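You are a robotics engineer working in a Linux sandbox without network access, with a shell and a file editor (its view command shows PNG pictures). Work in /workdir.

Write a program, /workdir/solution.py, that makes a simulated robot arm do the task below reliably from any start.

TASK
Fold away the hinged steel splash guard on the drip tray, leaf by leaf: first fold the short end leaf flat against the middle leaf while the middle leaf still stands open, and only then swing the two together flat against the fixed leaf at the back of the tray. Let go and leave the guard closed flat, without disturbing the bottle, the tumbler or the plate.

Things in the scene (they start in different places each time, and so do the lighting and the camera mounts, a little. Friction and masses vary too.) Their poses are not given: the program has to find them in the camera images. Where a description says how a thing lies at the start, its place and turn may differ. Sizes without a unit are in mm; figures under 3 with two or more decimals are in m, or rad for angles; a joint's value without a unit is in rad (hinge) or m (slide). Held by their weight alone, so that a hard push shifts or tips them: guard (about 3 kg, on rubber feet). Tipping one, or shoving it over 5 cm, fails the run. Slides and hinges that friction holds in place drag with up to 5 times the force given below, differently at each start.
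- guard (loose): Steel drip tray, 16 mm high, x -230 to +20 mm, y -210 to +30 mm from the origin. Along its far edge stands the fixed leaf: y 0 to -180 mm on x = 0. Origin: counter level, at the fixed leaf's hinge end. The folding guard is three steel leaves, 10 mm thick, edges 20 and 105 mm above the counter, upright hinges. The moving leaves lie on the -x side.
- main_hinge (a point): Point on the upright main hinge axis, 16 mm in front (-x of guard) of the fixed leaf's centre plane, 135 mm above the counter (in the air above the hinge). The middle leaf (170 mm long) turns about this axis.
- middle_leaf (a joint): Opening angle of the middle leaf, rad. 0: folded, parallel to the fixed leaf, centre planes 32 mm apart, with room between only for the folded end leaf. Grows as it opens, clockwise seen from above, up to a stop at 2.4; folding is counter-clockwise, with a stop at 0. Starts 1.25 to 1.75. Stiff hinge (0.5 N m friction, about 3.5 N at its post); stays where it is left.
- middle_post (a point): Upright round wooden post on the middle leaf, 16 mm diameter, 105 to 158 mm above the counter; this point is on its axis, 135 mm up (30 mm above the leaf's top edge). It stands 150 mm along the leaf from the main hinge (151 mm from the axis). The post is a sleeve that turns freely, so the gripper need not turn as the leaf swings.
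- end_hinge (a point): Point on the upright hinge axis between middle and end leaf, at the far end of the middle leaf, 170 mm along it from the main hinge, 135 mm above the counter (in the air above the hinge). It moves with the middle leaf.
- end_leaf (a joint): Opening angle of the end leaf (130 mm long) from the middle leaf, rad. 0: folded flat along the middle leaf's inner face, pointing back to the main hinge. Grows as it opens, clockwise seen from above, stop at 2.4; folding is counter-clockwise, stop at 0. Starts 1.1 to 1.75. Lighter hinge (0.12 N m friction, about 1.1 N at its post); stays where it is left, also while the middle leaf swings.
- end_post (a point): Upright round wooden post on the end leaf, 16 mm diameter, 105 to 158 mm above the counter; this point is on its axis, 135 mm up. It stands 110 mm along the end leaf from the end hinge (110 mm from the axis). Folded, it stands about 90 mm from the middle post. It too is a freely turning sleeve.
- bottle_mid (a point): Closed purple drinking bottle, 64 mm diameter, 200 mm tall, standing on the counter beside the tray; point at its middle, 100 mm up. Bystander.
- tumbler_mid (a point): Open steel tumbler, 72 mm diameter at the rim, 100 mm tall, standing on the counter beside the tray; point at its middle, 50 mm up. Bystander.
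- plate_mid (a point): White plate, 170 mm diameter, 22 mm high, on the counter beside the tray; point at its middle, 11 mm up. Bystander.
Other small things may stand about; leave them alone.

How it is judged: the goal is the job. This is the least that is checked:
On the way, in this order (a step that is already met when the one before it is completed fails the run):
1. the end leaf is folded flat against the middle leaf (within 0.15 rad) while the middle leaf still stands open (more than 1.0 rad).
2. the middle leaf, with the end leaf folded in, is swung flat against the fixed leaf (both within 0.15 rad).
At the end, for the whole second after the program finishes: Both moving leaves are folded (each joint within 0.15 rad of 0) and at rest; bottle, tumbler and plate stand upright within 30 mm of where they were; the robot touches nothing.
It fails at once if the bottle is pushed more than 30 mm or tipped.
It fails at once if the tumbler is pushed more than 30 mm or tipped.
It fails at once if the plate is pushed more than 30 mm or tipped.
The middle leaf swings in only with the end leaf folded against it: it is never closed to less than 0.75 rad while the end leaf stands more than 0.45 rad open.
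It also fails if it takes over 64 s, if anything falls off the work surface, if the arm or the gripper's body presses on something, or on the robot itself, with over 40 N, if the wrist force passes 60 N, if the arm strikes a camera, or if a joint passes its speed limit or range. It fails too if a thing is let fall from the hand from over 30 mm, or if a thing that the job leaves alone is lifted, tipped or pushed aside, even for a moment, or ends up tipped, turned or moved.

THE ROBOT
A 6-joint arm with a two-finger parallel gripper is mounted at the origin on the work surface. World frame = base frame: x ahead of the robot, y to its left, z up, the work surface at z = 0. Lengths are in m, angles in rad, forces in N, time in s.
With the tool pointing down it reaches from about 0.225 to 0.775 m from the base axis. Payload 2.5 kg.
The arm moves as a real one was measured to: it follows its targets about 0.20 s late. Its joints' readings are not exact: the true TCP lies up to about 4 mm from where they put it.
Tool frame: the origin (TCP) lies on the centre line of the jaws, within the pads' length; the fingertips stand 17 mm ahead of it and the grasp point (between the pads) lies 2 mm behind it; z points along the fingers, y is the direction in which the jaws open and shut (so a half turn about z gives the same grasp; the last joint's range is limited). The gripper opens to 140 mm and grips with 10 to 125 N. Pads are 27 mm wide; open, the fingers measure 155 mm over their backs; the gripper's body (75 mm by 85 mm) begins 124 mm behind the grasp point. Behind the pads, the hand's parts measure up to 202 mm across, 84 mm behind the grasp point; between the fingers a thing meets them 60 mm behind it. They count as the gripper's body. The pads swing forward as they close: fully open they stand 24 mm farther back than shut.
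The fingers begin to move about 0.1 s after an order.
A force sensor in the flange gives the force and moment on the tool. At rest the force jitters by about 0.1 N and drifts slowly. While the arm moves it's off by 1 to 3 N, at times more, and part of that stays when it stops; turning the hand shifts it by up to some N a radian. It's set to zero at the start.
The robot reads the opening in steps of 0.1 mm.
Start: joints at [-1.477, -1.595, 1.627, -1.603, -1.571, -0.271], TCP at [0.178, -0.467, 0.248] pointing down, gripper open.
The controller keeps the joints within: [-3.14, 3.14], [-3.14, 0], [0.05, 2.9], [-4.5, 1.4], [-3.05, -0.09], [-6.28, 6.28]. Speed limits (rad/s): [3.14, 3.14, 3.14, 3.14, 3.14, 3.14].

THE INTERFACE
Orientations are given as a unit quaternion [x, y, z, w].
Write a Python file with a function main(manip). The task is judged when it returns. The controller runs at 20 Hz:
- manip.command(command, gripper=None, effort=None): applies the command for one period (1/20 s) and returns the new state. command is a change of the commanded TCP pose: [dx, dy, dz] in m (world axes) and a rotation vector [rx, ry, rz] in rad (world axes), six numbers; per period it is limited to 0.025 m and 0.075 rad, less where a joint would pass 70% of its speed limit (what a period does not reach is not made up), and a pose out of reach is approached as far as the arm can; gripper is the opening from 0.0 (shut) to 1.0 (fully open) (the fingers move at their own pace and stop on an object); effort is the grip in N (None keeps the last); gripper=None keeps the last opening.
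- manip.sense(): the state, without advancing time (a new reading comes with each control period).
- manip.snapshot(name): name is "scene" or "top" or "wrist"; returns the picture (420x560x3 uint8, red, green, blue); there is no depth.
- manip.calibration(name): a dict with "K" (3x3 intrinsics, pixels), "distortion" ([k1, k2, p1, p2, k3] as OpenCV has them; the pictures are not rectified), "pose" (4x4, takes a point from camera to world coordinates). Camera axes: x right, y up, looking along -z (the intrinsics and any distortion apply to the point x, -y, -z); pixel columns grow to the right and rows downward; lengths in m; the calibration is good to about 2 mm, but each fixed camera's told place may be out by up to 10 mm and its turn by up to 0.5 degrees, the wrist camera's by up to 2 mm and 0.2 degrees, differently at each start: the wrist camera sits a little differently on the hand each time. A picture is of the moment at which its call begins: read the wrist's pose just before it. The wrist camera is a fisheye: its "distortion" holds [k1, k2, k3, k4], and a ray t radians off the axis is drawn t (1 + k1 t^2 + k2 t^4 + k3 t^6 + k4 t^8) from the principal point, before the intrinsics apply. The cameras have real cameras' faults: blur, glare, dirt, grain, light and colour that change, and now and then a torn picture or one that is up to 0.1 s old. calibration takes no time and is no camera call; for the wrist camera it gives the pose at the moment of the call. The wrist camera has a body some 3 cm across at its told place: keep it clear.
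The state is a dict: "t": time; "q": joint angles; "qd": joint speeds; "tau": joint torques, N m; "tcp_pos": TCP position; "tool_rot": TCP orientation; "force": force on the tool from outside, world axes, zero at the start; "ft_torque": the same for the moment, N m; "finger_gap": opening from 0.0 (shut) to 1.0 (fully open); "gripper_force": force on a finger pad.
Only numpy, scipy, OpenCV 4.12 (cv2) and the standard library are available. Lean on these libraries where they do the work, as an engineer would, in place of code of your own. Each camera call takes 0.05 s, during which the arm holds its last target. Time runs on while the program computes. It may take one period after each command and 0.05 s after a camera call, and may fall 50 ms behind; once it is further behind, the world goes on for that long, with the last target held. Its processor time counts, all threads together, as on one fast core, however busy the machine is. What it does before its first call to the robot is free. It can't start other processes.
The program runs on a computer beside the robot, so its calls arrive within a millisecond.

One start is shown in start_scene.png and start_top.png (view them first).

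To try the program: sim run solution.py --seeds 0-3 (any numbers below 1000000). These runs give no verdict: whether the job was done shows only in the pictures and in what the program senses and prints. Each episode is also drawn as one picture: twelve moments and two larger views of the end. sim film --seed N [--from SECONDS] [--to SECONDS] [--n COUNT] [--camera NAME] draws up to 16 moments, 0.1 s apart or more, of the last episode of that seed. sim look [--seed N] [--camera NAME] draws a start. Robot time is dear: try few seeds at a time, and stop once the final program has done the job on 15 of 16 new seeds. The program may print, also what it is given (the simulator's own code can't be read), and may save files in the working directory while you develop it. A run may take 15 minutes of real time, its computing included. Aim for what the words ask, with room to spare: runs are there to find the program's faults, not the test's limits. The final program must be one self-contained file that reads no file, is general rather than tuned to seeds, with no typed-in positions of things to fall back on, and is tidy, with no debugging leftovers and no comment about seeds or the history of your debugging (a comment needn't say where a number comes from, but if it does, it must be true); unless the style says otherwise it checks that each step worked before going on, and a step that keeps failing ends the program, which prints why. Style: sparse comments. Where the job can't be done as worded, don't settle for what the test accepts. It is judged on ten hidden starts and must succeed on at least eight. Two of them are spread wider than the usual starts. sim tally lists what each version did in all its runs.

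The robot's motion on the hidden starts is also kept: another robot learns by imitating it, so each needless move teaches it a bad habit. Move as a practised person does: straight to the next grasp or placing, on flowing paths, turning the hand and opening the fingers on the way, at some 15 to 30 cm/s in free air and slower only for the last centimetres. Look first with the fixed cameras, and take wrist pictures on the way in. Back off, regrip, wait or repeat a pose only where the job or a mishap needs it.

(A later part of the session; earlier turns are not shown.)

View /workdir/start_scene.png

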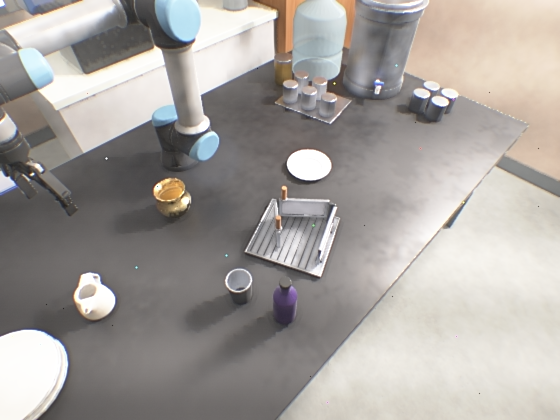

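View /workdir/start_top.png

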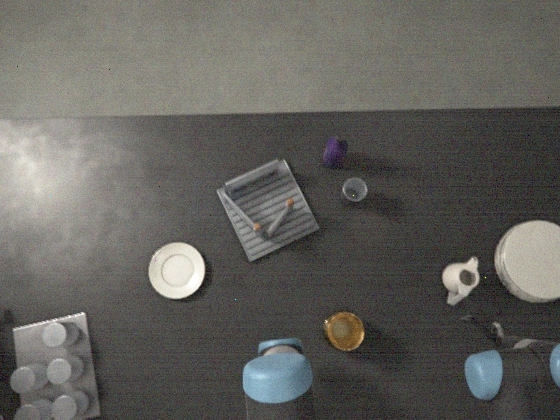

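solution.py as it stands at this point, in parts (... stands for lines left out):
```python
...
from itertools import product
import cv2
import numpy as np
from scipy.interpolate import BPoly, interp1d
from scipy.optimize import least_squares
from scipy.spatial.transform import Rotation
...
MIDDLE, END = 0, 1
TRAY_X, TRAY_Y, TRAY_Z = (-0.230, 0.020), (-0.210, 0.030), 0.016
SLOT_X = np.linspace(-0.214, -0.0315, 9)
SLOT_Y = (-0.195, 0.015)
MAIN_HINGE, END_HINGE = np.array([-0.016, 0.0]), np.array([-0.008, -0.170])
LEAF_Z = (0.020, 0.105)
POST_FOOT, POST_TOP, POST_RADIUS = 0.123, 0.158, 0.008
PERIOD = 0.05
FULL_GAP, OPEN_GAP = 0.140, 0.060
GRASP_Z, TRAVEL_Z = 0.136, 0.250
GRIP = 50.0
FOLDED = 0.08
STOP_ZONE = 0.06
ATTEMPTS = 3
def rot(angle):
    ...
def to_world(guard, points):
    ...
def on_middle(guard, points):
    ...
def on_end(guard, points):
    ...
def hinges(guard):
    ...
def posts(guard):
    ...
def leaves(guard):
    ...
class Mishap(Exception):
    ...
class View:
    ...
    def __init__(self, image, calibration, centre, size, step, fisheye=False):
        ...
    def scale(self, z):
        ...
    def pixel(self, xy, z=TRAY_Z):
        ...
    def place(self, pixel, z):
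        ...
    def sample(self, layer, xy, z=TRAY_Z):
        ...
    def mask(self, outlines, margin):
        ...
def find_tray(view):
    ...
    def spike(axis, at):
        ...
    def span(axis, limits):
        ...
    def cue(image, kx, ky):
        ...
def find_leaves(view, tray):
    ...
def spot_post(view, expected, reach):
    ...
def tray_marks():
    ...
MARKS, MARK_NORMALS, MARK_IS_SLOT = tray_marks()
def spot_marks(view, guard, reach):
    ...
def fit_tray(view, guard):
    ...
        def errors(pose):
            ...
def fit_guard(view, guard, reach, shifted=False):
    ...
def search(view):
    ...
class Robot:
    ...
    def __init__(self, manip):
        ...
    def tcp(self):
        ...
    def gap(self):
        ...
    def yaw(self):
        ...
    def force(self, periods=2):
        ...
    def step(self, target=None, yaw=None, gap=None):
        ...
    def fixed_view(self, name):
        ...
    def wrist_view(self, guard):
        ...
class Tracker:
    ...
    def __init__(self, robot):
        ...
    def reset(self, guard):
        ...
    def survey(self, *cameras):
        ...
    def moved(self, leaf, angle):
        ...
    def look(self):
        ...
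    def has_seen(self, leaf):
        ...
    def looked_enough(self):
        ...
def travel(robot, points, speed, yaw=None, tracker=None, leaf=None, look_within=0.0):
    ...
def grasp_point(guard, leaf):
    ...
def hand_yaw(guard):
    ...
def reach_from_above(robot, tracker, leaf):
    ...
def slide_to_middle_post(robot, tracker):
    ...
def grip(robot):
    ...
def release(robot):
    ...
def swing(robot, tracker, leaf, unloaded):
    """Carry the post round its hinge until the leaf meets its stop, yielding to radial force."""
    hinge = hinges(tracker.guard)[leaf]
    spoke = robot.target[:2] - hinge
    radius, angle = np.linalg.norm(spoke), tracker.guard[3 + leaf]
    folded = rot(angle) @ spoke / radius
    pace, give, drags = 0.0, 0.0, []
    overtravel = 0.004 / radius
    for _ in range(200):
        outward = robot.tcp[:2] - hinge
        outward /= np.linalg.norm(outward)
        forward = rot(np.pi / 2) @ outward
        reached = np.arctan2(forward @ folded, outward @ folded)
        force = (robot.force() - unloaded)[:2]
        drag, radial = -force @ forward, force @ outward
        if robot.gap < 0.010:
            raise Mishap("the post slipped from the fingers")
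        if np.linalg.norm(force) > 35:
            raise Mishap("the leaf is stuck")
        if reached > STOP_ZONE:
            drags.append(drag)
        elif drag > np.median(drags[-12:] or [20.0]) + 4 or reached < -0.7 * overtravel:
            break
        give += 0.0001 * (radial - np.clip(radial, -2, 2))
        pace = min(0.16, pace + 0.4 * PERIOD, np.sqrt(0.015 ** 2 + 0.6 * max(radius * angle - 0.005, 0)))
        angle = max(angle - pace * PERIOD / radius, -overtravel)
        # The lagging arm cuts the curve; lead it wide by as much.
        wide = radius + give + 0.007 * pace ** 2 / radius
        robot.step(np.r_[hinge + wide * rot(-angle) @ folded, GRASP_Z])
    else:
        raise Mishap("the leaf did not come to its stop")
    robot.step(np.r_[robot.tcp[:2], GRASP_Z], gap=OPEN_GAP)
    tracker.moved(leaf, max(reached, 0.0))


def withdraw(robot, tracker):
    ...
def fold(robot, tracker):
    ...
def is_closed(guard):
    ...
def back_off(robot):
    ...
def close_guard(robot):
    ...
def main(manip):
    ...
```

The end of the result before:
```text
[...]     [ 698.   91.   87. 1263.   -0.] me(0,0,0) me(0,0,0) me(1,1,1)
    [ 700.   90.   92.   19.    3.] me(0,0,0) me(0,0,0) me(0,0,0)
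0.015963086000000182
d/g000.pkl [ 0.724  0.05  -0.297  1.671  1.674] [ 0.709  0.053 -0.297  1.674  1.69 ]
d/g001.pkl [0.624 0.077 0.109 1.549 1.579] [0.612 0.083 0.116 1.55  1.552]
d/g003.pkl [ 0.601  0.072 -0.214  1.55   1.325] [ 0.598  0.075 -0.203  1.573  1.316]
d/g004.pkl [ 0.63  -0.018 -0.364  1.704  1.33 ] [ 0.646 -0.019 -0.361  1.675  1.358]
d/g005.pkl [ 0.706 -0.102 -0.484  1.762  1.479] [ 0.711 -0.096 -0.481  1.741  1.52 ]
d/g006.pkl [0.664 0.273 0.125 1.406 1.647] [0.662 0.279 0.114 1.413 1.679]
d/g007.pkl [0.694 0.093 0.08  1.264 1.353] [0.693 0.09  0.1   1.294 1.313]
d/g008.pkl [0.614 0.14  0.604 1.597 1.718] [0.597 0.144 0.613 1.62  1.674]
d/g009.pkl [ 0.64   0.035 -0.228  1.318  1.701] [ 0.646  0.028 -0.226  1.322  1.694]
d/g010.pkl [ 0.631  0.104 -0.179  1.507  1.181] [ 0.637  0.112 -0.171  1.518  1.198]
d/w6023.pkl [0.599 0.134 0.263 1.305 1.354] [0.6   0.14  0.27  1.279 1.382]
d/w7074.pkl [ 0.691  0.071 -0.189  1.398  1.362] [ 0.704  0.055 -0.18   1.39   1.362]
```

```bash
cd /workdir; python3 - <<'E'
s=open('solution.py').read()
k="        if robot.gap < 0.010:\n"
s=s.replace(k,"        if reached<0.7 and leaf not in INJ:\n            INJ.add(leaf);raise Mishap('injected')\n"+k)
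open('inj.py','w').write(s+"\nINJ=set()\n")
E
sim run inj.py --seeds 30; cat solution.py
```

```text
seed 30: ran (22.52 s, 1.32 s of it while the program computed)
  peaks (forces smoothed over 0.04 s; joint_speed as a share of its limit): {'wrist_N': 22.81, 'joint_speed': 0.24}
  printed:
    Mishap: injected
    Mishap: injected
    Guard closed: middle leaf 0.01 rad, end leaf 0.01 rad.
seed 30 drawn, picture: /workdir/pics/film_32_30.png
1 run
"""Fold the splash guard: end leaf first, then both leaves against the fixed one.

A guard state is [x, y, yaw, middle leaf angle, end leaf angle].
"""
from itertools import product

import cv2
import numpy as np
from scipy.interpolate import BPoly, interp1d
from scipy.optimize import least_squares
from scipy.spatial.transform import Rotation

cv2.setNumThreads(1)

MIDDLE, END = 0, 1
TRAY_X, TRAY_Y, TRAY_Z = (-0.230, 0.020), (-0.210, 0.030), 0.016
SLOT_X = np.linspace(-0.214, -0.0315, 9)
SLOT_Y = (-0.195, 0.015)
MAIN_HINGE, END_HINGE = np.array([-0.016, 0.0]), np.array([-0.008, -0.170])
LEAF_Z = (0.020, 0.105)
POST_FOOT, POST_TOP, POST_RADIUS = 0.123, 0.158, 0.008

PERIOD = 0.05
FULL_GAP, OPEN_GAP = 0.140, 0.060
GRASP_Z, TRAVEL_Z = 0.136, 0.250
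GRIP = 50.0
FOLDED = 0.08
STOP_ZONE = 0.06
ATTEMPTS = 3


def rot(angle):
    c, s = np.cos(angle), np.sin(angle)
    return np.array([[c, -s], [s, c]])


def to_world(guard, points):
    return guard[:2] + np.asarray(points) @ rot(guard[2]).T


def on_middle(guard, points):
    """World position of points given about the main hinge, as they lie when folded."""
    return to_world(guard, MAIN_HINGE + np.asarray(points) @ rot(-guard[3]).T)


def on_end(guard, points):
    """World position of points given about the end hinge, as they lie when folded."""
    return on_middle(guard, END_HINGE + np.asarray(points) @ rot(-guard[4]).T)


def hinges(guard):
    return np.array([on_middle(guard, [0, 0]), on_end(guard, [0, 0])])


def posts(guard):
    return np.array([on_middle(guard, [-0.016, -0.150]), on_end(guard, [0.008, 0.110])])


def leaves(guard):
    return [to_world(guard, [[0, 0], [0, -0.180]]),
            on_middle(guard, [[-0.016, 0], [-0.016, -0.170]]),
            on_end(guard, [[0.008, 0], [0.008, 0.130]])]


class Mishap(Exception):
    pass


class View:
    """A picture redrawn as a map of the plane of the tray's top."""

    def __init__(self, image, calibration, centre, size, step, fisheye=False):
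        pose = np.asarray(calibration["pose"])
        self.eye, self.step = pose[:3, 3], step
        self.corner = np.asarray(centre) - size / 2
        self.blind = []
        to_ray = np.array([[step, 0, self.corner[0] - self.eye[0]],
                           [0, step, self.corner[1] - self.eye[1]],
                           [0, 0, TRAY_Z - self.eye[2]]])
        to_map = np.linalg.inv(np.diag([1, -1, -1]) @ pose[:3, :3].T @ to_ray)
        make_maps = (cv2.fisheye if fisheye else cv2).initUndistortRectifyMap
        maps = make_maps(np.asarray(calibration["K"]), np.asarray(calibration["distortion"]),
                         np.eye(3), to_map, (round(size / step),) * 2, cv2.CV_32FC1)
        flat = cv2.remap(image, *maps, cv2.INTER_LINEAR, borderMode=cv2.BORDER_REPLICATE)
        flat = flat.astype(np.float32)
        self.grey = cv2.transform(flat, np.full((1, 3), 1 / 3))
        red, _, blue = cv2.split(flat)
        self.glare = np.clip((blue - 230) / 20, 0, 1)
        tint = np.average(np.clip((red + 5) / (blue + 5), 0.6, 1.5), weights=1.001 - self.glare)
        wood = (red - float(tint) * blue) / (red + 100) * (1 - self.glare)
        self.wood = cv2.GaussianBlur(wood, (0, 0), 0.0015 / step)

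    def scale(self, z):
        return (self.eye[2] - TRAY_Z) / (self.eye[2] - z)

    def pixel(self, xy, z=TRAY_Z):
        return (self.eye[:2] + (xy - self.eye[:2]) * self.scale(z) - self.corner) / self.step

    def place(self, pixel, z):
        return self.eye[:2] + (self.corner + pixel * self.step - self.eye[:2]) / self.scale(z)

    def sample(self, layer, xy, z=TRAY_Z):
        return cv2.remap(layer, self.pixel(xy, z).astype(np.float32), None, cv2.INTER_LINEAR)

    def mask(self, outlines, margin):
        mask = np.zeros(self.grey.shape, np.uint8)
        for outline in outlines:
            hull = cv2.convexHull(np.round(outline).astype(np.int32))
            cv2.fillConvexPoly(mask, hull, 1)
            cv2.polylines(mask, [hull], True, 1, max(1, round(2 * margin / self.step)))
        return mask


def find_tray(view):
    """Search the whole map for the tray's slots and outline; returns [x, y, yaw]."""
    step, half = 0.004, 34
    grey = cv2.GaussianBlur(view.grey, (0, 0), 0.002 / view.step)
    n = round(len(grey) * view.step / step)
    middle = np.array([np.mean(TRAY_X), np.mean(TRAY_Y)])
    xs, ys = middle[:, None] + np.arange(-half, half + 1) * step

    def spike(axis, at):
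        return np.clip(1 - abs(axis - at) / step, 0, 1)

    def span(axis, limits):
        inside = (axis > limits[0]) & (axis < limits[1])
        return inside / inside.sum()

    def cue(image, kx, ky):
        response = cv2.sepFilter2D(image, -1, np.array(kx), np.array(ky))
        return response / (abs(response) + 12)

    along, rise, dip = [0.2] * 5, [-1.0, 0, 1.0], [0.5, -1.0, 0.5]
    slots = sum(spike(xs, x) for x in SLOT_X) / 3
    sides = spike(ys, TRAY_Y[0]) - 0.5 * spike(ys, TRAY_Y[1])
    best_score, best = -np.inf, None
    for yaw in np.arange(-1.1, 1.11, 0.04):
        linear = rot(yaw) * step / view.step
        warp = np.c_[linear, len(grey) / 2 - linear @ [n / 2, n / 2]]
        turned = cv2.warpAffine(grey, warp, (n, n), flags=cv2.INTER_LINEAR | cv2.WARP_INVERSE_MAP,
                                borderMode=cv2.BORDER_REPLICATE)
        score = (cv2.sepFilter2D(cue(turned, dip, along), -1, slots, span(ys, SLOT_Y))
                 + cv2.sepFilter2D(cue(turned, rise, along), -1, spike(xs, TRAY_X[0]), span(ys, TRAY_Y))
                 + cv2.sepFilter2D(cue(turned, along, rise), -1, span(xs, TRAY_X), sides))
        _, peak, _, at = cv2.minMaxLoc(score)
        if peak > best_score:
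            origin = view.place(warp @ [*at, 1], TRAY_Z) - rot(yaw) @ middle
            best_score, best = peak, np.array([*origin, yaw])
    return best


def find_leaves(view, tray):
    """Guard states that put both posts on wood, best first; the tray may be some slots out."""
    spots = (cv2.GaussianBlur(view.wood, (0, 0), 0.005 / view.step)
             - cv2.GaussianBlur(view.wood, (0, 0), 0.015 / view.step))
    spots = np.sqrt(np.maximum(spots, 0))
    angles = np.arange(0, 2.41, 0.04)
    shapes = np.array([posts(np.r_[0, 0, 0, 0, b]) for b in angles]) - MAIN_HINGE
    points = np.array([MAIN_HINGE + shapes.reshape(-1, 2) @ rot(-a).T for a in angles])
    candidates = []
    for shift in np.arange(-2, 3) * (SLOT_X[1] - SLOT_X[0]):
        pose = np.r_[to_world(tray, [shift, 0]), tray[2]]
        wood = view.sample(spots, to_world(pose, points), POST_TOP - 0.012)
        score = wood[:, MIDDLE::2] * wood[:, END::2]
        best = np.unravel_index(score.argmax(), score.shape)
        candidates.append((score.max(), np.r_[pose, angles[list(best)]]))
    return [guard for _, guard in sorted(candidates, key=lambda c: -c[0])]


def spot_post(view, expected, reach):
    """Match a post's silhouette within reach of the expected place; returns its place or None."""
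    top = view.pixel(expected, POST_TOP)
    heights = np.linspace(POST_FOOT, POST_TOP, 12)
    centres = view.pixel(expected, heights[:, None]) - top
    radii = POST_RADIUS * view.scale(heights) / view.step
    low = np.floor(centres.min(0) - radii[-1]).astype(int)
    high = np.ceil(centres.max(0) + radii[-1]).astype(int) + 1
    grid = np.stack(np.meshgrid(*map(np.arange, low, high)), -1)
    discs = np.clip(radii + 0.5 - np.linalg.norm(grid[:, :, None] - centres, axis=3), 0, 1).astype(np.float32)
    cap, body = discs[..., -1], discs.max(2)

    slack = int(reach * view.scale(POST_TOP) / view.step)
    first = np.round(top).astype(int) - slack
    start, stop = first + low, first + 2 * slack + high
    if start.min() < 0 or stop.max() > len(view.wood):
        return None
    window = np.s_[start[1]:stop[1], start[0]:stop[0]]
    wood = view.wood[window] - max(np.median(view.wood[window]), 0)
    side_vote, cap_vote = (np.clip(wood / max(share * wood.max(), 0.025) - 1, -1, 1) for share in (0.27, 0.4))
    # The top face often glares white, which then counts neither for nor against.
    cap_vote = np.maximum(cap_vote, view.glare[window] - 1)
    score = (cv2.matchTemplate(side_vote, body - cap, cv2.TM_CCORR)
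             + cv2.matchTemplate(cap_vote, cap, cv2.TM_CCORR)) / body.sum()
    _, peak, _, at = cv2.minMaxLoc(score)
    plateau = np.argwhere(score > peak - 0.08)[:, ::-1]
    if peak < 0.15 or np.linalg.norm(plateau - at, axis=1).max() > 2 * radii[-1]:
        return None
    found = view.place(first + plateau.mean(0), POST_TOP)
    hidden = view.sample(view.mask(view.blind, 0.003), found[None, None], POST_TOP).item()
    return None if hidden else found


def tray_marks():
    """Points on the slots and the outline: place, inward normal and whether it is a slot."""
    ys, xs = np.linspace(-0.185, 0.005, 10), np.linspace(-0.215, 0.005, 16)
    marks = np.array([(x, y, 1, 0, 1) for x in SLOT_X for y in ys]
                     + [(TRAY_X[0], y, 1, 0, 0) for y in ys]
                     + [(x, TRAY_Y[0], 0, 1, 0) for x in xs]
                     + [(x, TRAY_Y[1], 0, -1, 0) for x in xs])
    return marks[:, :2], marks[:, 2:4], marks[:, 4] > 0


MARKS, MARK_NORMALS, MARK_IS_SLOT = tray_marks()


def spot_marks(view, guard, reach):
    """Indices of the marks in sight and where each was found along its normal."""
    points, normals = to_world(guard, MARKS), MARK_NORMALS @ rot(guard[2]).T
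    shadows = [np.vstack([view.pixel(leaf, z) for z in LEAF_Z]) for leaf in leaves(guard)]
    hidden = view.sample(view.mask(shadows + view.blind, 0.012), points[None])[0] > 0
    tick, wide = 0.0005, 8
    offsets = np.arange(-round(reach / tick) - wide, round(reach / tick) + wide + 1) * tick
    rays = points[:, None] + offsets[:, None] * normals[:, None]
    along = (normals @ rot(np.pi / 2).T)[:, None]
    profile = np.mean([view.sample(view.grey, rays + s * along) for s in np.linspace(-0.007, 0.007, 5)], 0)
    profile = cv2.GaussianBlur(profile, (9, 1), 2)
    before, at, after = profile[:, :-2 * wide], profile[:, wide:-wide], profile[:, 2 * wide:]
    rise = profile[:, wide + 4:4 - wide] - profile[:, wide - 4:-4 - wide]
    response = np.where(MARK_IS_SLOT[:, None], (before + after) / 2 - at - abs(before - after) / 4, rise)
    best = response.argmax(1)
    seen = np.flatnonzero(~hidden & (response.max(1) > 4) & (best > 0) & (best < at.shape[1] - 1))
    return seen, rays[seen, best[seen] + wide]


def fit_tray(view, guard):
    """Refine the tray's pose on its slots and outline; None if too little of it is seen."""
    guard = guard.copy()
    for reach in (0.011, 0.006):
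        index, places = spot_marks(view, guard, reach)
        if len(index) < 20:
            return None

        def errors(pose):
            return (((places - pose[:2]) @ rot(pose[2]) - MARKS[index]) * MARK_NORMALS[index]).sum(1)

        result = least_squares(errors, guard[:3], loss="cauchy", f_scale=0.0015, x_scale=[1, 1, 8], ftol=1e-3)
        guard[:3] = result.x
    agree = index[abs(result.fun) < 0.0025]
    if MARK_IS_SLOT[agree].sum() < 15 or np.count_nonzero(MARK_NORMALS[agree, 1]) < 5:
        return None
    return guard


def fit_guard(view, guard, reach, shifted=False):
    """Refine a state from one view. Returns (state, which posts were seen), or None.

    If shifted, the leaf angles are better known than the tray's place.
    """
    spotted = [spot_post(view, post, reach) for post in posts(guard)]
    if shifted:
        shifts = [found - post for found, post in zip(spotted, posts(guard)) if found is not None]
        if not shifts:
            return None
        guard = guard + np.r_[np.mean(shifts, 0), 0, 0, 0]
    guard = fit_tray(view, guard)
    if guard is None:
        return None
    seen = [False, False]
    for leaf, found in enumerate(spotted):
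        if found is not None:
            hinge = hinges(guard)[leaf]
            expected, actual = complex(*posts(guard)[leaf] - hinge), complex(*found - hinge)
            seen[leaf] = abs(abs(actual) - abs(expected)) < 0.007
            if seen[leaf]:
                guard[3 + leaf] -= np.angle(actual / expected)
    return guard, seen


def search(view):
    """Find the guard with no prior knowledge, or return None."""
    for candidate in find_leaves(view, find_tray(view)):
        fit = fit_guard(view, candidate, 0.015)
        if fit and all(fit[1]):
            return fit[0]
    return None


class Robot:
    """The arm with its tool pointing down, and its cameras."""

    def __init__(self, manip):
        self.manip = manip
        self.state = manip.sense()
        self.target = self.tcp
        self.turn = Rotation.from_quat(self.state["tool_rot"])
        self.forces = [np.zeros(3)]

    @property
    def tcp(self):
        return np.array(self.state["tcp_pos"])

    @property
    def gap(self):
        return self.state["finger_gap"] * FULL_GAP

    @property
    def yaw(self):
        return self.turn.as_euler("ZYX")[0]

    def force(self, periods=2):
        return np.mean(self.forces[-periods:], 0)

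    def step(self, target=None, yaw=None, gap=None):
        move = np.zeros(3) if target is None else target - self.target
        move *= 0.024 / max(np.linalg.norm(move), 0.024)
        spin = np.zeros(3)
        if yaw is not None:
            spin = (Rotation.from_euler("ZYX", [yaw, 0, np.pi]) * self.turn.inv()).as_rotvec()
            spin *= 0.07 / max(np.linalg.norm(spin), 0.07)
        self.state = self.manip.command(np.r_[move, spin], None if gap is None else gap / FULL_GAP, GRIP)
        self.target = self.target + move
        self.turn = Rotation.from_rotvec(spin) * self.turn
        self.forces.append(np.array(self.state["force"]))

    def fixed_view(self, name):
        image = np.median([self.manip.snapshot(name) for _ in range(3)], 0).astype(np.uint8)
        return View(image, self.manip.calibration(name), [0.53, 0.0], 1.1, 0.0025)

    def wrist_view(self, guard):
        state, calibration = self.manip.sense(), self.manip.calibration("wrist")
        view = View(self.manip.snapshot("wrist"), calibration,
                    to_world(guard, [-0.105, -0.07]), 0.66, 0.002, fisheye=True)
        pad = state["finger_gap"] * FULL_GAP / 2
        parts = [((-0.02, 0.02), (-0.045, 0.045), (-0.13, -0.12))]
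        for side in np.array([[1], [-1]]):
            parts += [((-0.014, 0.014), side * (pad, pad + 0.012), (-0.05, 0.017)),
                      ((-0.018, 0.018), side * (pad, pad + 0.045), (-0.12, -0.05))]
        for part in parts:
            corners = Rotation.from_quat(state["tool_rot"]).apply(list(product(*part))) + state["tcp_pos"]
            view.blind.append(view.pixel(corners[:, :2], corners[:, 2:]))
        return view


class Tracker:
    """The guard's state, kept up to date from the cameras."""

    def __init__(self, robot):
        self.robot = robot
        self.survey("top", "scene")

    def reset(self, guard):
        self.guard, self.looks, self.trays = guard, 0, []
        self.angles = [[guard[3]], [guard[4]]]

    def survey(self, *cameras):
        """Search afresh, averaging the cameras that agree with the first to find the guard."""
        for _ in range(3):
            views = [self.robot.wrist_view(self.guard) if name == "wrist" else self.robot.fixed_view(name)
                     for name in cameras]
            found = [guard for guard in map(search, views) if guard is not None]
            if found:
                agreeing = [g for g in found if abs(posts(g) - posts(found[0])).max() < 0.04]
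                self.reset(np.mean(agreeing, 0))
                self.placed = False
                return
        raise Mishap("no camera shows the guard")

    def moved(self, leaf, angle):
        self.guard[3 + leaf] = angle
        self.reset(self.guard)

    def look(self):
        self.looks += 1
        fit = fit_guard(self.robot.wrist_view(self.guard), self.guard, 0.032, shifted=not self.placed)
        if fit is None:
            return
        state, seen = fit
        self.trays.append(state[:3])
        for leaf in np.flatnonzero(seen):
            self.angles[leaf].append(state[3 + leaf])
        # Medians outvote a stale or torn picture.
        self.guard = np.r_[np.median(self.trays[-3:], 0), [np.median(a[-3:]) for a in self.angles]]
        self.placed = self.placed or len(self.trays) >= 3

    def has_seen(self, leaf):
        return len(self.angles[leaf]) > 2

    def looked_enough(self):
        return len(self.trays) >= 2 or self.looks >= 8


def travel(robot, points, speed, yaw=None, tracker=None, leaf=None, look_within=0.0):
    """Follow a Bezier curve with open fingers, looking near its end and aiming at the leaf's post."""
    curve = BPoly(np.array([robot.target, *points])[:, None], [0, 1])(np.linspace(0, 1, 80))
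    arc = np.r_[0, np.cumsum(np.linalg.norm(np.diff(curve, axis=0), axis=1))]
    path = interp1d(arc, curve, axis=0)
    length, start_yaw = arc[-1], robot.yaw
    spin = 0.0 if yaw is None else yaw - start_yaw
    done, pace, aim, looked = 0.0, 0.0, np.zeros(3), False
    clock, free = robot.manip.sense()["t"], robot.force(1)
    deadline = clock + length / speed + 4.0
    while clock < deadline:
        goal = curve[-1] if leaf is None else grasp_point(tracker.guard, leaf)
        left = np.linalg.norm(goal - robot.tcp)
        if done == length and left < 0.003 and (tracker is None or tracker.looked_enough()):
            return
        looked = left < look_within and not looked
        if looked:
            tracker.look()
        now = robot.manip.sense()["t"]
        dt, clock = np.clip(now - clock, PERIOD, 2 * PERIOD), now
        pace = min(speed, pace + 0.6 * dt, 0.02 + np.sqrt(0.4 * (length - done)))
        done = min(length, done + pace * dt)
        aim += np.clip(0.6 * (goal - curve[-1] - aim), -0.004, 0.004)
        u = min(1.0, done / (0.75 * length))
        robot.step(path(done) + aim, start_yaw + spin * u * u * (3 - 2 * u), OPEN_GAP)
        free = 0.9 * free + 0.1 * robot.force(1)
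        if np.linalg.norm(robot.force(1) - free) > 12:
            raise Mishap("the hand met something on its way")
    raise Mishap("the arm did not reach its target")


def grasp_point(guard, leaf):
    return np.r_[posts(guard)[leaf], GRASP_Z]


def hand_yaw(guard):
    """The jaws straddle the line of the open middle leaf, the camera towards the main hinge."""
    return guard[2] + np.pi / 2 - guard[3]


def reach_from_above(robot, tracker, leaf):
    goal = grasp_point(tracker.guard, leaf)
    yaw = hand_yaw(tracker.guard) if leaf == END else tracker.guard[2]
    above = np.r_[goal[:2] - rot(yaw) @ [0.04, 0], TRAVEL_Z + 0.04]
    midway = np.r_[(robot.target[:2] + 2 * above[:2]) / 3, TRAVEL_Z + 0.02]
    travel(robot, [midway, above, goal], 0.28, yaw, tracker, leaf, look_within=0.10)


def slide_to_middle_post(robot, tracker):
    """The folded end leaf leaves both posts in line, so the open jaws slide from one to the other."""
    travel(robot, [grasp_point(tracker.guard, MIDDLE)], 0.2, None, tracker, MIDDLE, look_within=0.04)


def grip(robot):
    """Close on the post; returns the force reading from before the touch."""
    for _ in range(2):
        robot.step(gap=0.0)
    unloaded = robot.force(3)
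    for _ in range(20):
        before = robot.gap
        robot.step()
        if robot.gap < 0.022 and abs(robot.gap - before) < 0.001:
            break
    if not 0.011 < robot.gap < 0.022:
        raise Mishap("the fingers did not close on the post")
    return unloaded


def release(robot):
    for _ in range(12):
        robot.step(gap=OPEN_GAP)
        if robot.gap > 0.028:
            return
    raise Mishap("the fingers did not open")


def swing(robot, tracker, leaf, unloaded):
    """Carry the post round its hinge until the leaf meets its stop, yielding to radial force."""
    hinge = hinges(tracker.guard)[leaf]
    spoke = robot.target[:2] - hinge
    radius, angle = np.linalg.norm(spoke), tracker.guard[3 + leaf]
    folded = rot(angle) @ spoke / radius
    pace, give, drags = 0.0, 0.0, []
    overtravel = 0.004 / radius
    for _ in range(200):
        outward = robot.tcp[:2] - hinge
        outward /= np.linalg.norm(outward)
        forward = rot(np.pi / 2) @ outward
        reached = np.arctan2(forward @ folded, outward @ folded)
        force = (robot.force() - unloaded)[:2]
        drag, radial = -force @ forward, force @ outward
        if robot.gap < 0.010:
            raise Mishap("the post slipped from the fingers")
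        if np.linalg.norm(force) > 35:
            raise Mishap("the leaf is stuck")
        if reached > STOP_ZONE:
            drags.append(drag)
        elif drag > np.median(drags[-12:] or [20.0]) + 4 or reached < -0.7 * overtravel:
            break
        give += 0.0001 * (radial - np.clip(radial, -2, 2))
        pace = min(0.16, pace + 0.4 * PERIOD, np.sqrt(0.015 ** 2 + 0.6 * max(radius * angle - 0.005, 0)))
        angle = max(angle - pace * PERIOD / radius, -overtravel)
        # The lagging arm cuts the curve; lead it wide by as much.
        wide = radius + give + 0.007 * pace ** 2 / radius
        robot.step(np.r_[hinge + wide * rot(-angle) @ folded, GRASP_Z])
    else:
        raise Mishap("the leaf did not come to its stop")
    robot.step(np.r_[robot.tcp[:2], GRASP_Z], gap=OPEN_GAP)
    tracker.moved(leaf, max(reached, 0.0))


def withdraw(robot, tracker):
    up = np.r_[robot.target[:2], GRASP_Z + 0.05]
    back = np.r_[up[:2] - rot(robot.yaw) @ [0.04, 0], TRAVEL_Z - 0.02]
    travel(robot, [up, back], 0.2, tracker=tracker, look_within=0.04)


def fold(robot, tracker):
    """Do what is left of the job, checking each leaf before going on."""
    if tracker.guard[4] > FOLDED:
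        reach_from_above(robot, tracker, END)
        swing(robot, tracker, END, grip(robot))
        release(robot)
        slide_to_middle_post(robot, tracker)
    else:
        reach_from_above(robot, tracker, MIDDLE)
    if tracker.guard[4] > FOLDED:
        raise Mishap("the end leaf is not flat against the middle leaf")
    swing(robot, tracker, MIDDLE, grip(robot))
    release(robot)
    withdraw(robot, tracker)
    if not tracker.has_seen(MIDDLE):
        tracker.survey("wrist", "scene")
    if not is_closed(tracker.guard):
        raise Mishap("the guard is not closed flat")


def is_closed(guard):
    return guard[3:].max() <= FOLDED


def back_off(robot):
    """Let go and rise to where the wrist camera sees the whole guard."""
    robot.step(robot.tcp, gap=OPEN_GAP)
    for _ in range(10):
        robot.step()
    robot.target = robot.tcp
    up = np.r_[robot.target[:2], max(TRAVEL_Z, robot.target[2] + 0.01)]
    travel(robot, [up, up - np.r_[rot(robot.yaw) @ [0.07, 0], 0]], 0.2)


def close_guard(robot):
    tracker = Tracker(robot)
    for _ in range(ATTEMPTS):
        try:
            fold(robot, tracker)
        except Mishap as mishap:
            print("Mishap:", mishap)
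            back_off(robot)
            tracker.survey("wrist", "scene", "top")
        if is_closed(tracker.guard):
            return tracker.guard
    raise Mishap(f"the guard is still open after {ATTEMPTS} attempts")


def main(manip):
    try:
        guard = close_guard(Robot(manip))
    except Mishap as mishap:
        print("Stopped:", mishap)
    else:
        print(f"Guard closed: middle leaf {guard[3]:.2f} rad, end leaf {guard[4]:.2f} rad.")
```

```bash
cd /workdir; sim run solution.py --seeds 1000-1007 | grep -vE "drawn|printed"
```

```text
seed 1000: ran (12.44 s, 0.49 s of it while the program computed)
  peaks (forces smoothed over 0.04 s; joint_speed as a share of its limit): {'wrist_N': 23.55, 'joint_speed': 0.22}
    Guard closed: middle leaf 0.01 rad, end leaf -0.00 rad.
seed 1001: ran (12.15 s, 0.35 s of it while the program computed)
  peaks (forces smoothed over 0.04 s; joint_speed as a share of its limit): {'wrist_N': 12.14, 'joint_speed': 0.25}
    Guard closed: middle leaf 0.01 rad, end leaf 0.00 rad.
seed 1002: ran (12.68 s, 0.53 s of it while the program computed)
  peaks (forces smoothed over 0.04 s; joint_speed as a share of its limit): {'wrist_N': 15.49, 'joint_speed': 0.25}
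    Guard closed: middle leaf -0.01 rad, end leaf -0.00 rad.
seed 1003: ran (12.53 s, 0.38 s of it while the program computed)
  peaks (forces smoothed over 0.04 s; joint_speed as a share of its limit): {'wrist_N': 11.44, 'joint_speed': 0.25}
    Guard closed: middle leaf 0.01 rad, end leaf -0.00 rad.
seed 1004: ran (13.14 s, 0.39 s of it while the program computed)
  peaks (forces smoothed over 0.04 s; joint_speed as a share of its limit): {'wrist_N': 19.38, 'joint_speed': 0.22}
    Guard closed: middle leaf -0.01 rad, end leaf 0.00 rad.
seed 1005: ran (12.78 s, 0.43 s of it while the program computed)
  peaks (forces smoothed over 0.04 s; joint_speed as a share of its limit): {'wrist_N': 18.17, 'joint_speed': 0.23}
    Guard closed: middle leaf 0.00 rad, end leaf -0.00 rad.
seed 1006: ran (12.85 s, 0.4 s of it while the program computed)
  peaks (forces smoothed over 0.04 s; joint_speed as a share of its limit): {'wrist_N': 21.35, 'joint_speed': 0.25}
    Guard closed: middle leaf 0.01 rad, end leaf -0.01 rad.
seed 1007: ran (13.0 s, 0.4 s of it while the program computed)
  peaks (forces smoothed over 0.04 s; joint_speed as a share of its limit): {'wrist_N': 15.58, 'joint_speed': 0.25}
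    Guard closed: middle leaf 0.00 rad, end leaf -0.00 rad.
8 run
```

```bash
cd /workdir; sim run solution.py --seeds 1008-1015 | grep -vE "drawn|printed"; python3 - <<'E'
import cv2,glob,numpy as np
I=[]
for s in range(1000,1016):
    im=cv2.imread(sorted(glob.glob(f'pics/film_*_{s}.png'))[-1])
    a=cv2.resize(im[40:190,60:260],(266,200));b=cv2.resize(im[490:640,960:1160],(266,200));w=cv2.resize(im[800:980,140:440],(532,319))
    I.append(np.vstack([np.hstack([a,b]),w]))
cv2.imwrite('z.png',np.vstack([np.hstack(I[i:i+4]) for i in range(0,16,4)]))
E
sim tally | tail -15
```

View /workdir/z.png

```text
seed 1008: ran (13.26 s, 0.36 s of it while the program computed)
  peaks (forces smoothed over 0.04 s; joint_speed as a share of its limit): {'wrist_N': 21.45, 'joint_speed': 0.29}
    Guard closed: middle leaf 0.00 rad, end leaf 0.01 rad.
seed 1009: ran (12.9 s, 0.4 s of it while the program computed)
  peaks (forces smoothed over 0.04 s; joint_speed as a share of its limit): {'wrist_N': 13.9, 'joint_speed': 0.23}
    Guard closed: middle leaf 0.01 rad, end leaf 0.01 rad.
seed 1010: ran (12.9 s, 0.4 s of it while the program computed)
  peaks (forces smoothed over 0.04 s; joint_speed as a share of its limit): {'wrist_N': 12.05, 'joint_speed': 0.25}
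    Guard closed: middle leaf 0.01 rad, end leaf -0.00 rad.
seed 1011: ran (12.61 s, 0.66 s of it while the program computed)
  peaks (forces smoothed over 0.04 s; joint_speed as a share of its limit): {'wrist_N': 18.01, 'joint_speed': 0.21}
    Guard closed: middle leaf 0.01 rad, end leaf -0.01 rad.
seed 1012: ran (12.68 s, 0.33 s of it while the program computed)
  peaks (forces smoothed over 0.04 s; joint_speed as a share of its limit): {'wrist_N': 20.51, 'joint_speed': 0.26}
    Guard closed: middle leaf 0.00 rad, end leaf 0.00 rad.
seed 1013: ran (12.37 s, 0.57 s of it while the program computed)
  peaks (forces smoothed over 0.04 s; joint_speed as a share of its limit): {'wrist_N': 19.55, 'joint_speed': 0.2}
    Guard closed: middle leaf 0.01 rad, end leaf 0.01 rad.
seed 1014: ran (13.04 s, 0.69 s of it while the program computed)
  peaks (forces smoothed over 0.04 s; joint_speed as a share of its limit): {'wrist_N': 14.88, 'joint_speed': 0.24}
    Guard closed: middle leaf 0.01 rad, end leaf 0.01 rad.
seed 1015: ran (12.17 s, 0.33 s of it while the program computed)
  peaks (forces smoothed over 0.04 s; joint_speed as a share of its limit): {'wrist_N': 20.27, 'joint_speed': 0.2}
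    Guard closed: middle leaf 0.01 rad, end leaf -0.01 rad.
8 run
version 1, grab.py: 12 runs, on seeds 0-11; peak wrist force 0 N, highest fall 0 mm, largest shift of a thing to be left alone 0 mm
version 2, t1.py: 2 runs, on seeds 1,3; peak wrist force 1 N, highest fall 0 mm, largest shift of a thing to be left alone 0 mm
version 3, dev.py: 1 runs, on seeds 1; peak wrist force 17 N, highest fall 0 mm, largest shift of a thing to be left alone 0 mm
version 4, dev.py: 4 runs, on seeds 2-5; peak wrist force 21 N, highest fall 0 mm, largest shift of a thing to be left alone 0 mm
version 5, dev.py: 8 runs, on seeds 20-27; peak wrist force 22 N, highest fall 0 mm, largest shift of a thing to be left alone 0 mm
version 6, dev.py: 4 runs, on seeds 21,24,28-29; peak wrist force 20 N, highest fall 0 mm, largest shift of a thing to be left alone 0 mm
version 7, inj.py: 1 runs, on seeds 30; peak wrist force 23 N, highest fall 0 mm, largest shift of a thing to be left alone 0 mm
version 8, solution.py as it stands: 16 runs, on seeds 1000-1015; peak wrist force 24 N, highest fall 0 mm, largest shift of a thing to be left alone 0 mm
```

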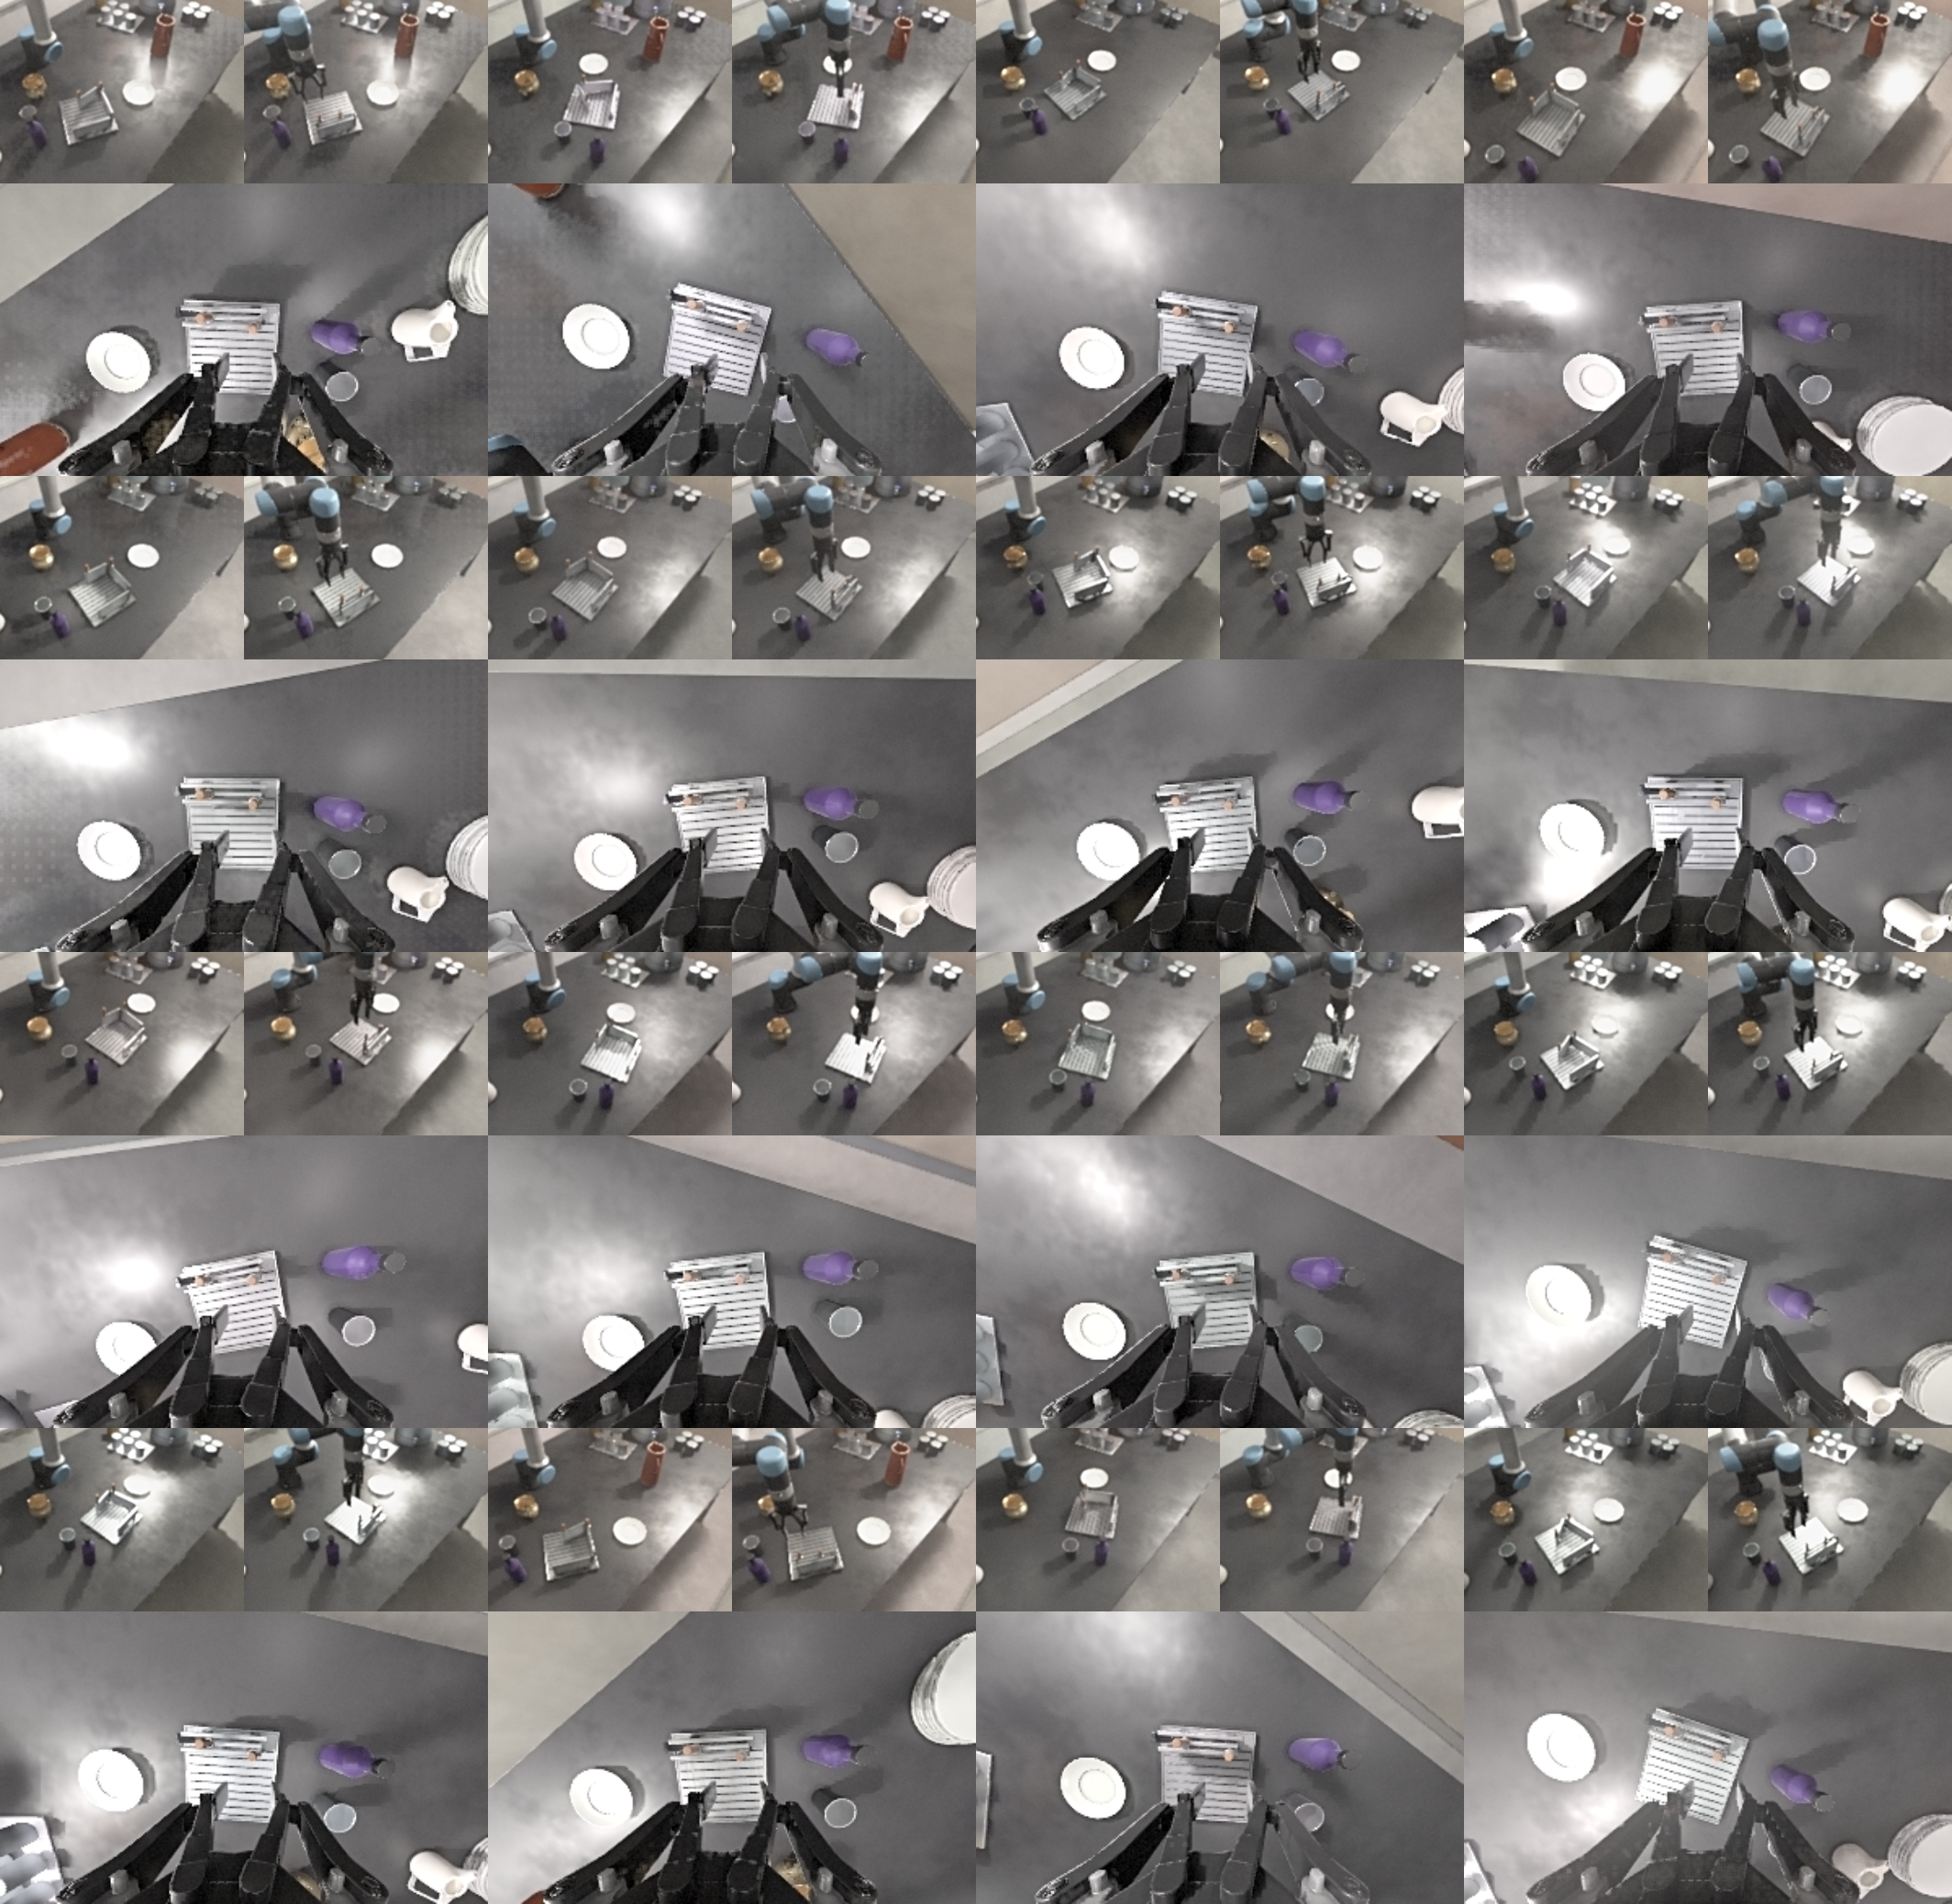

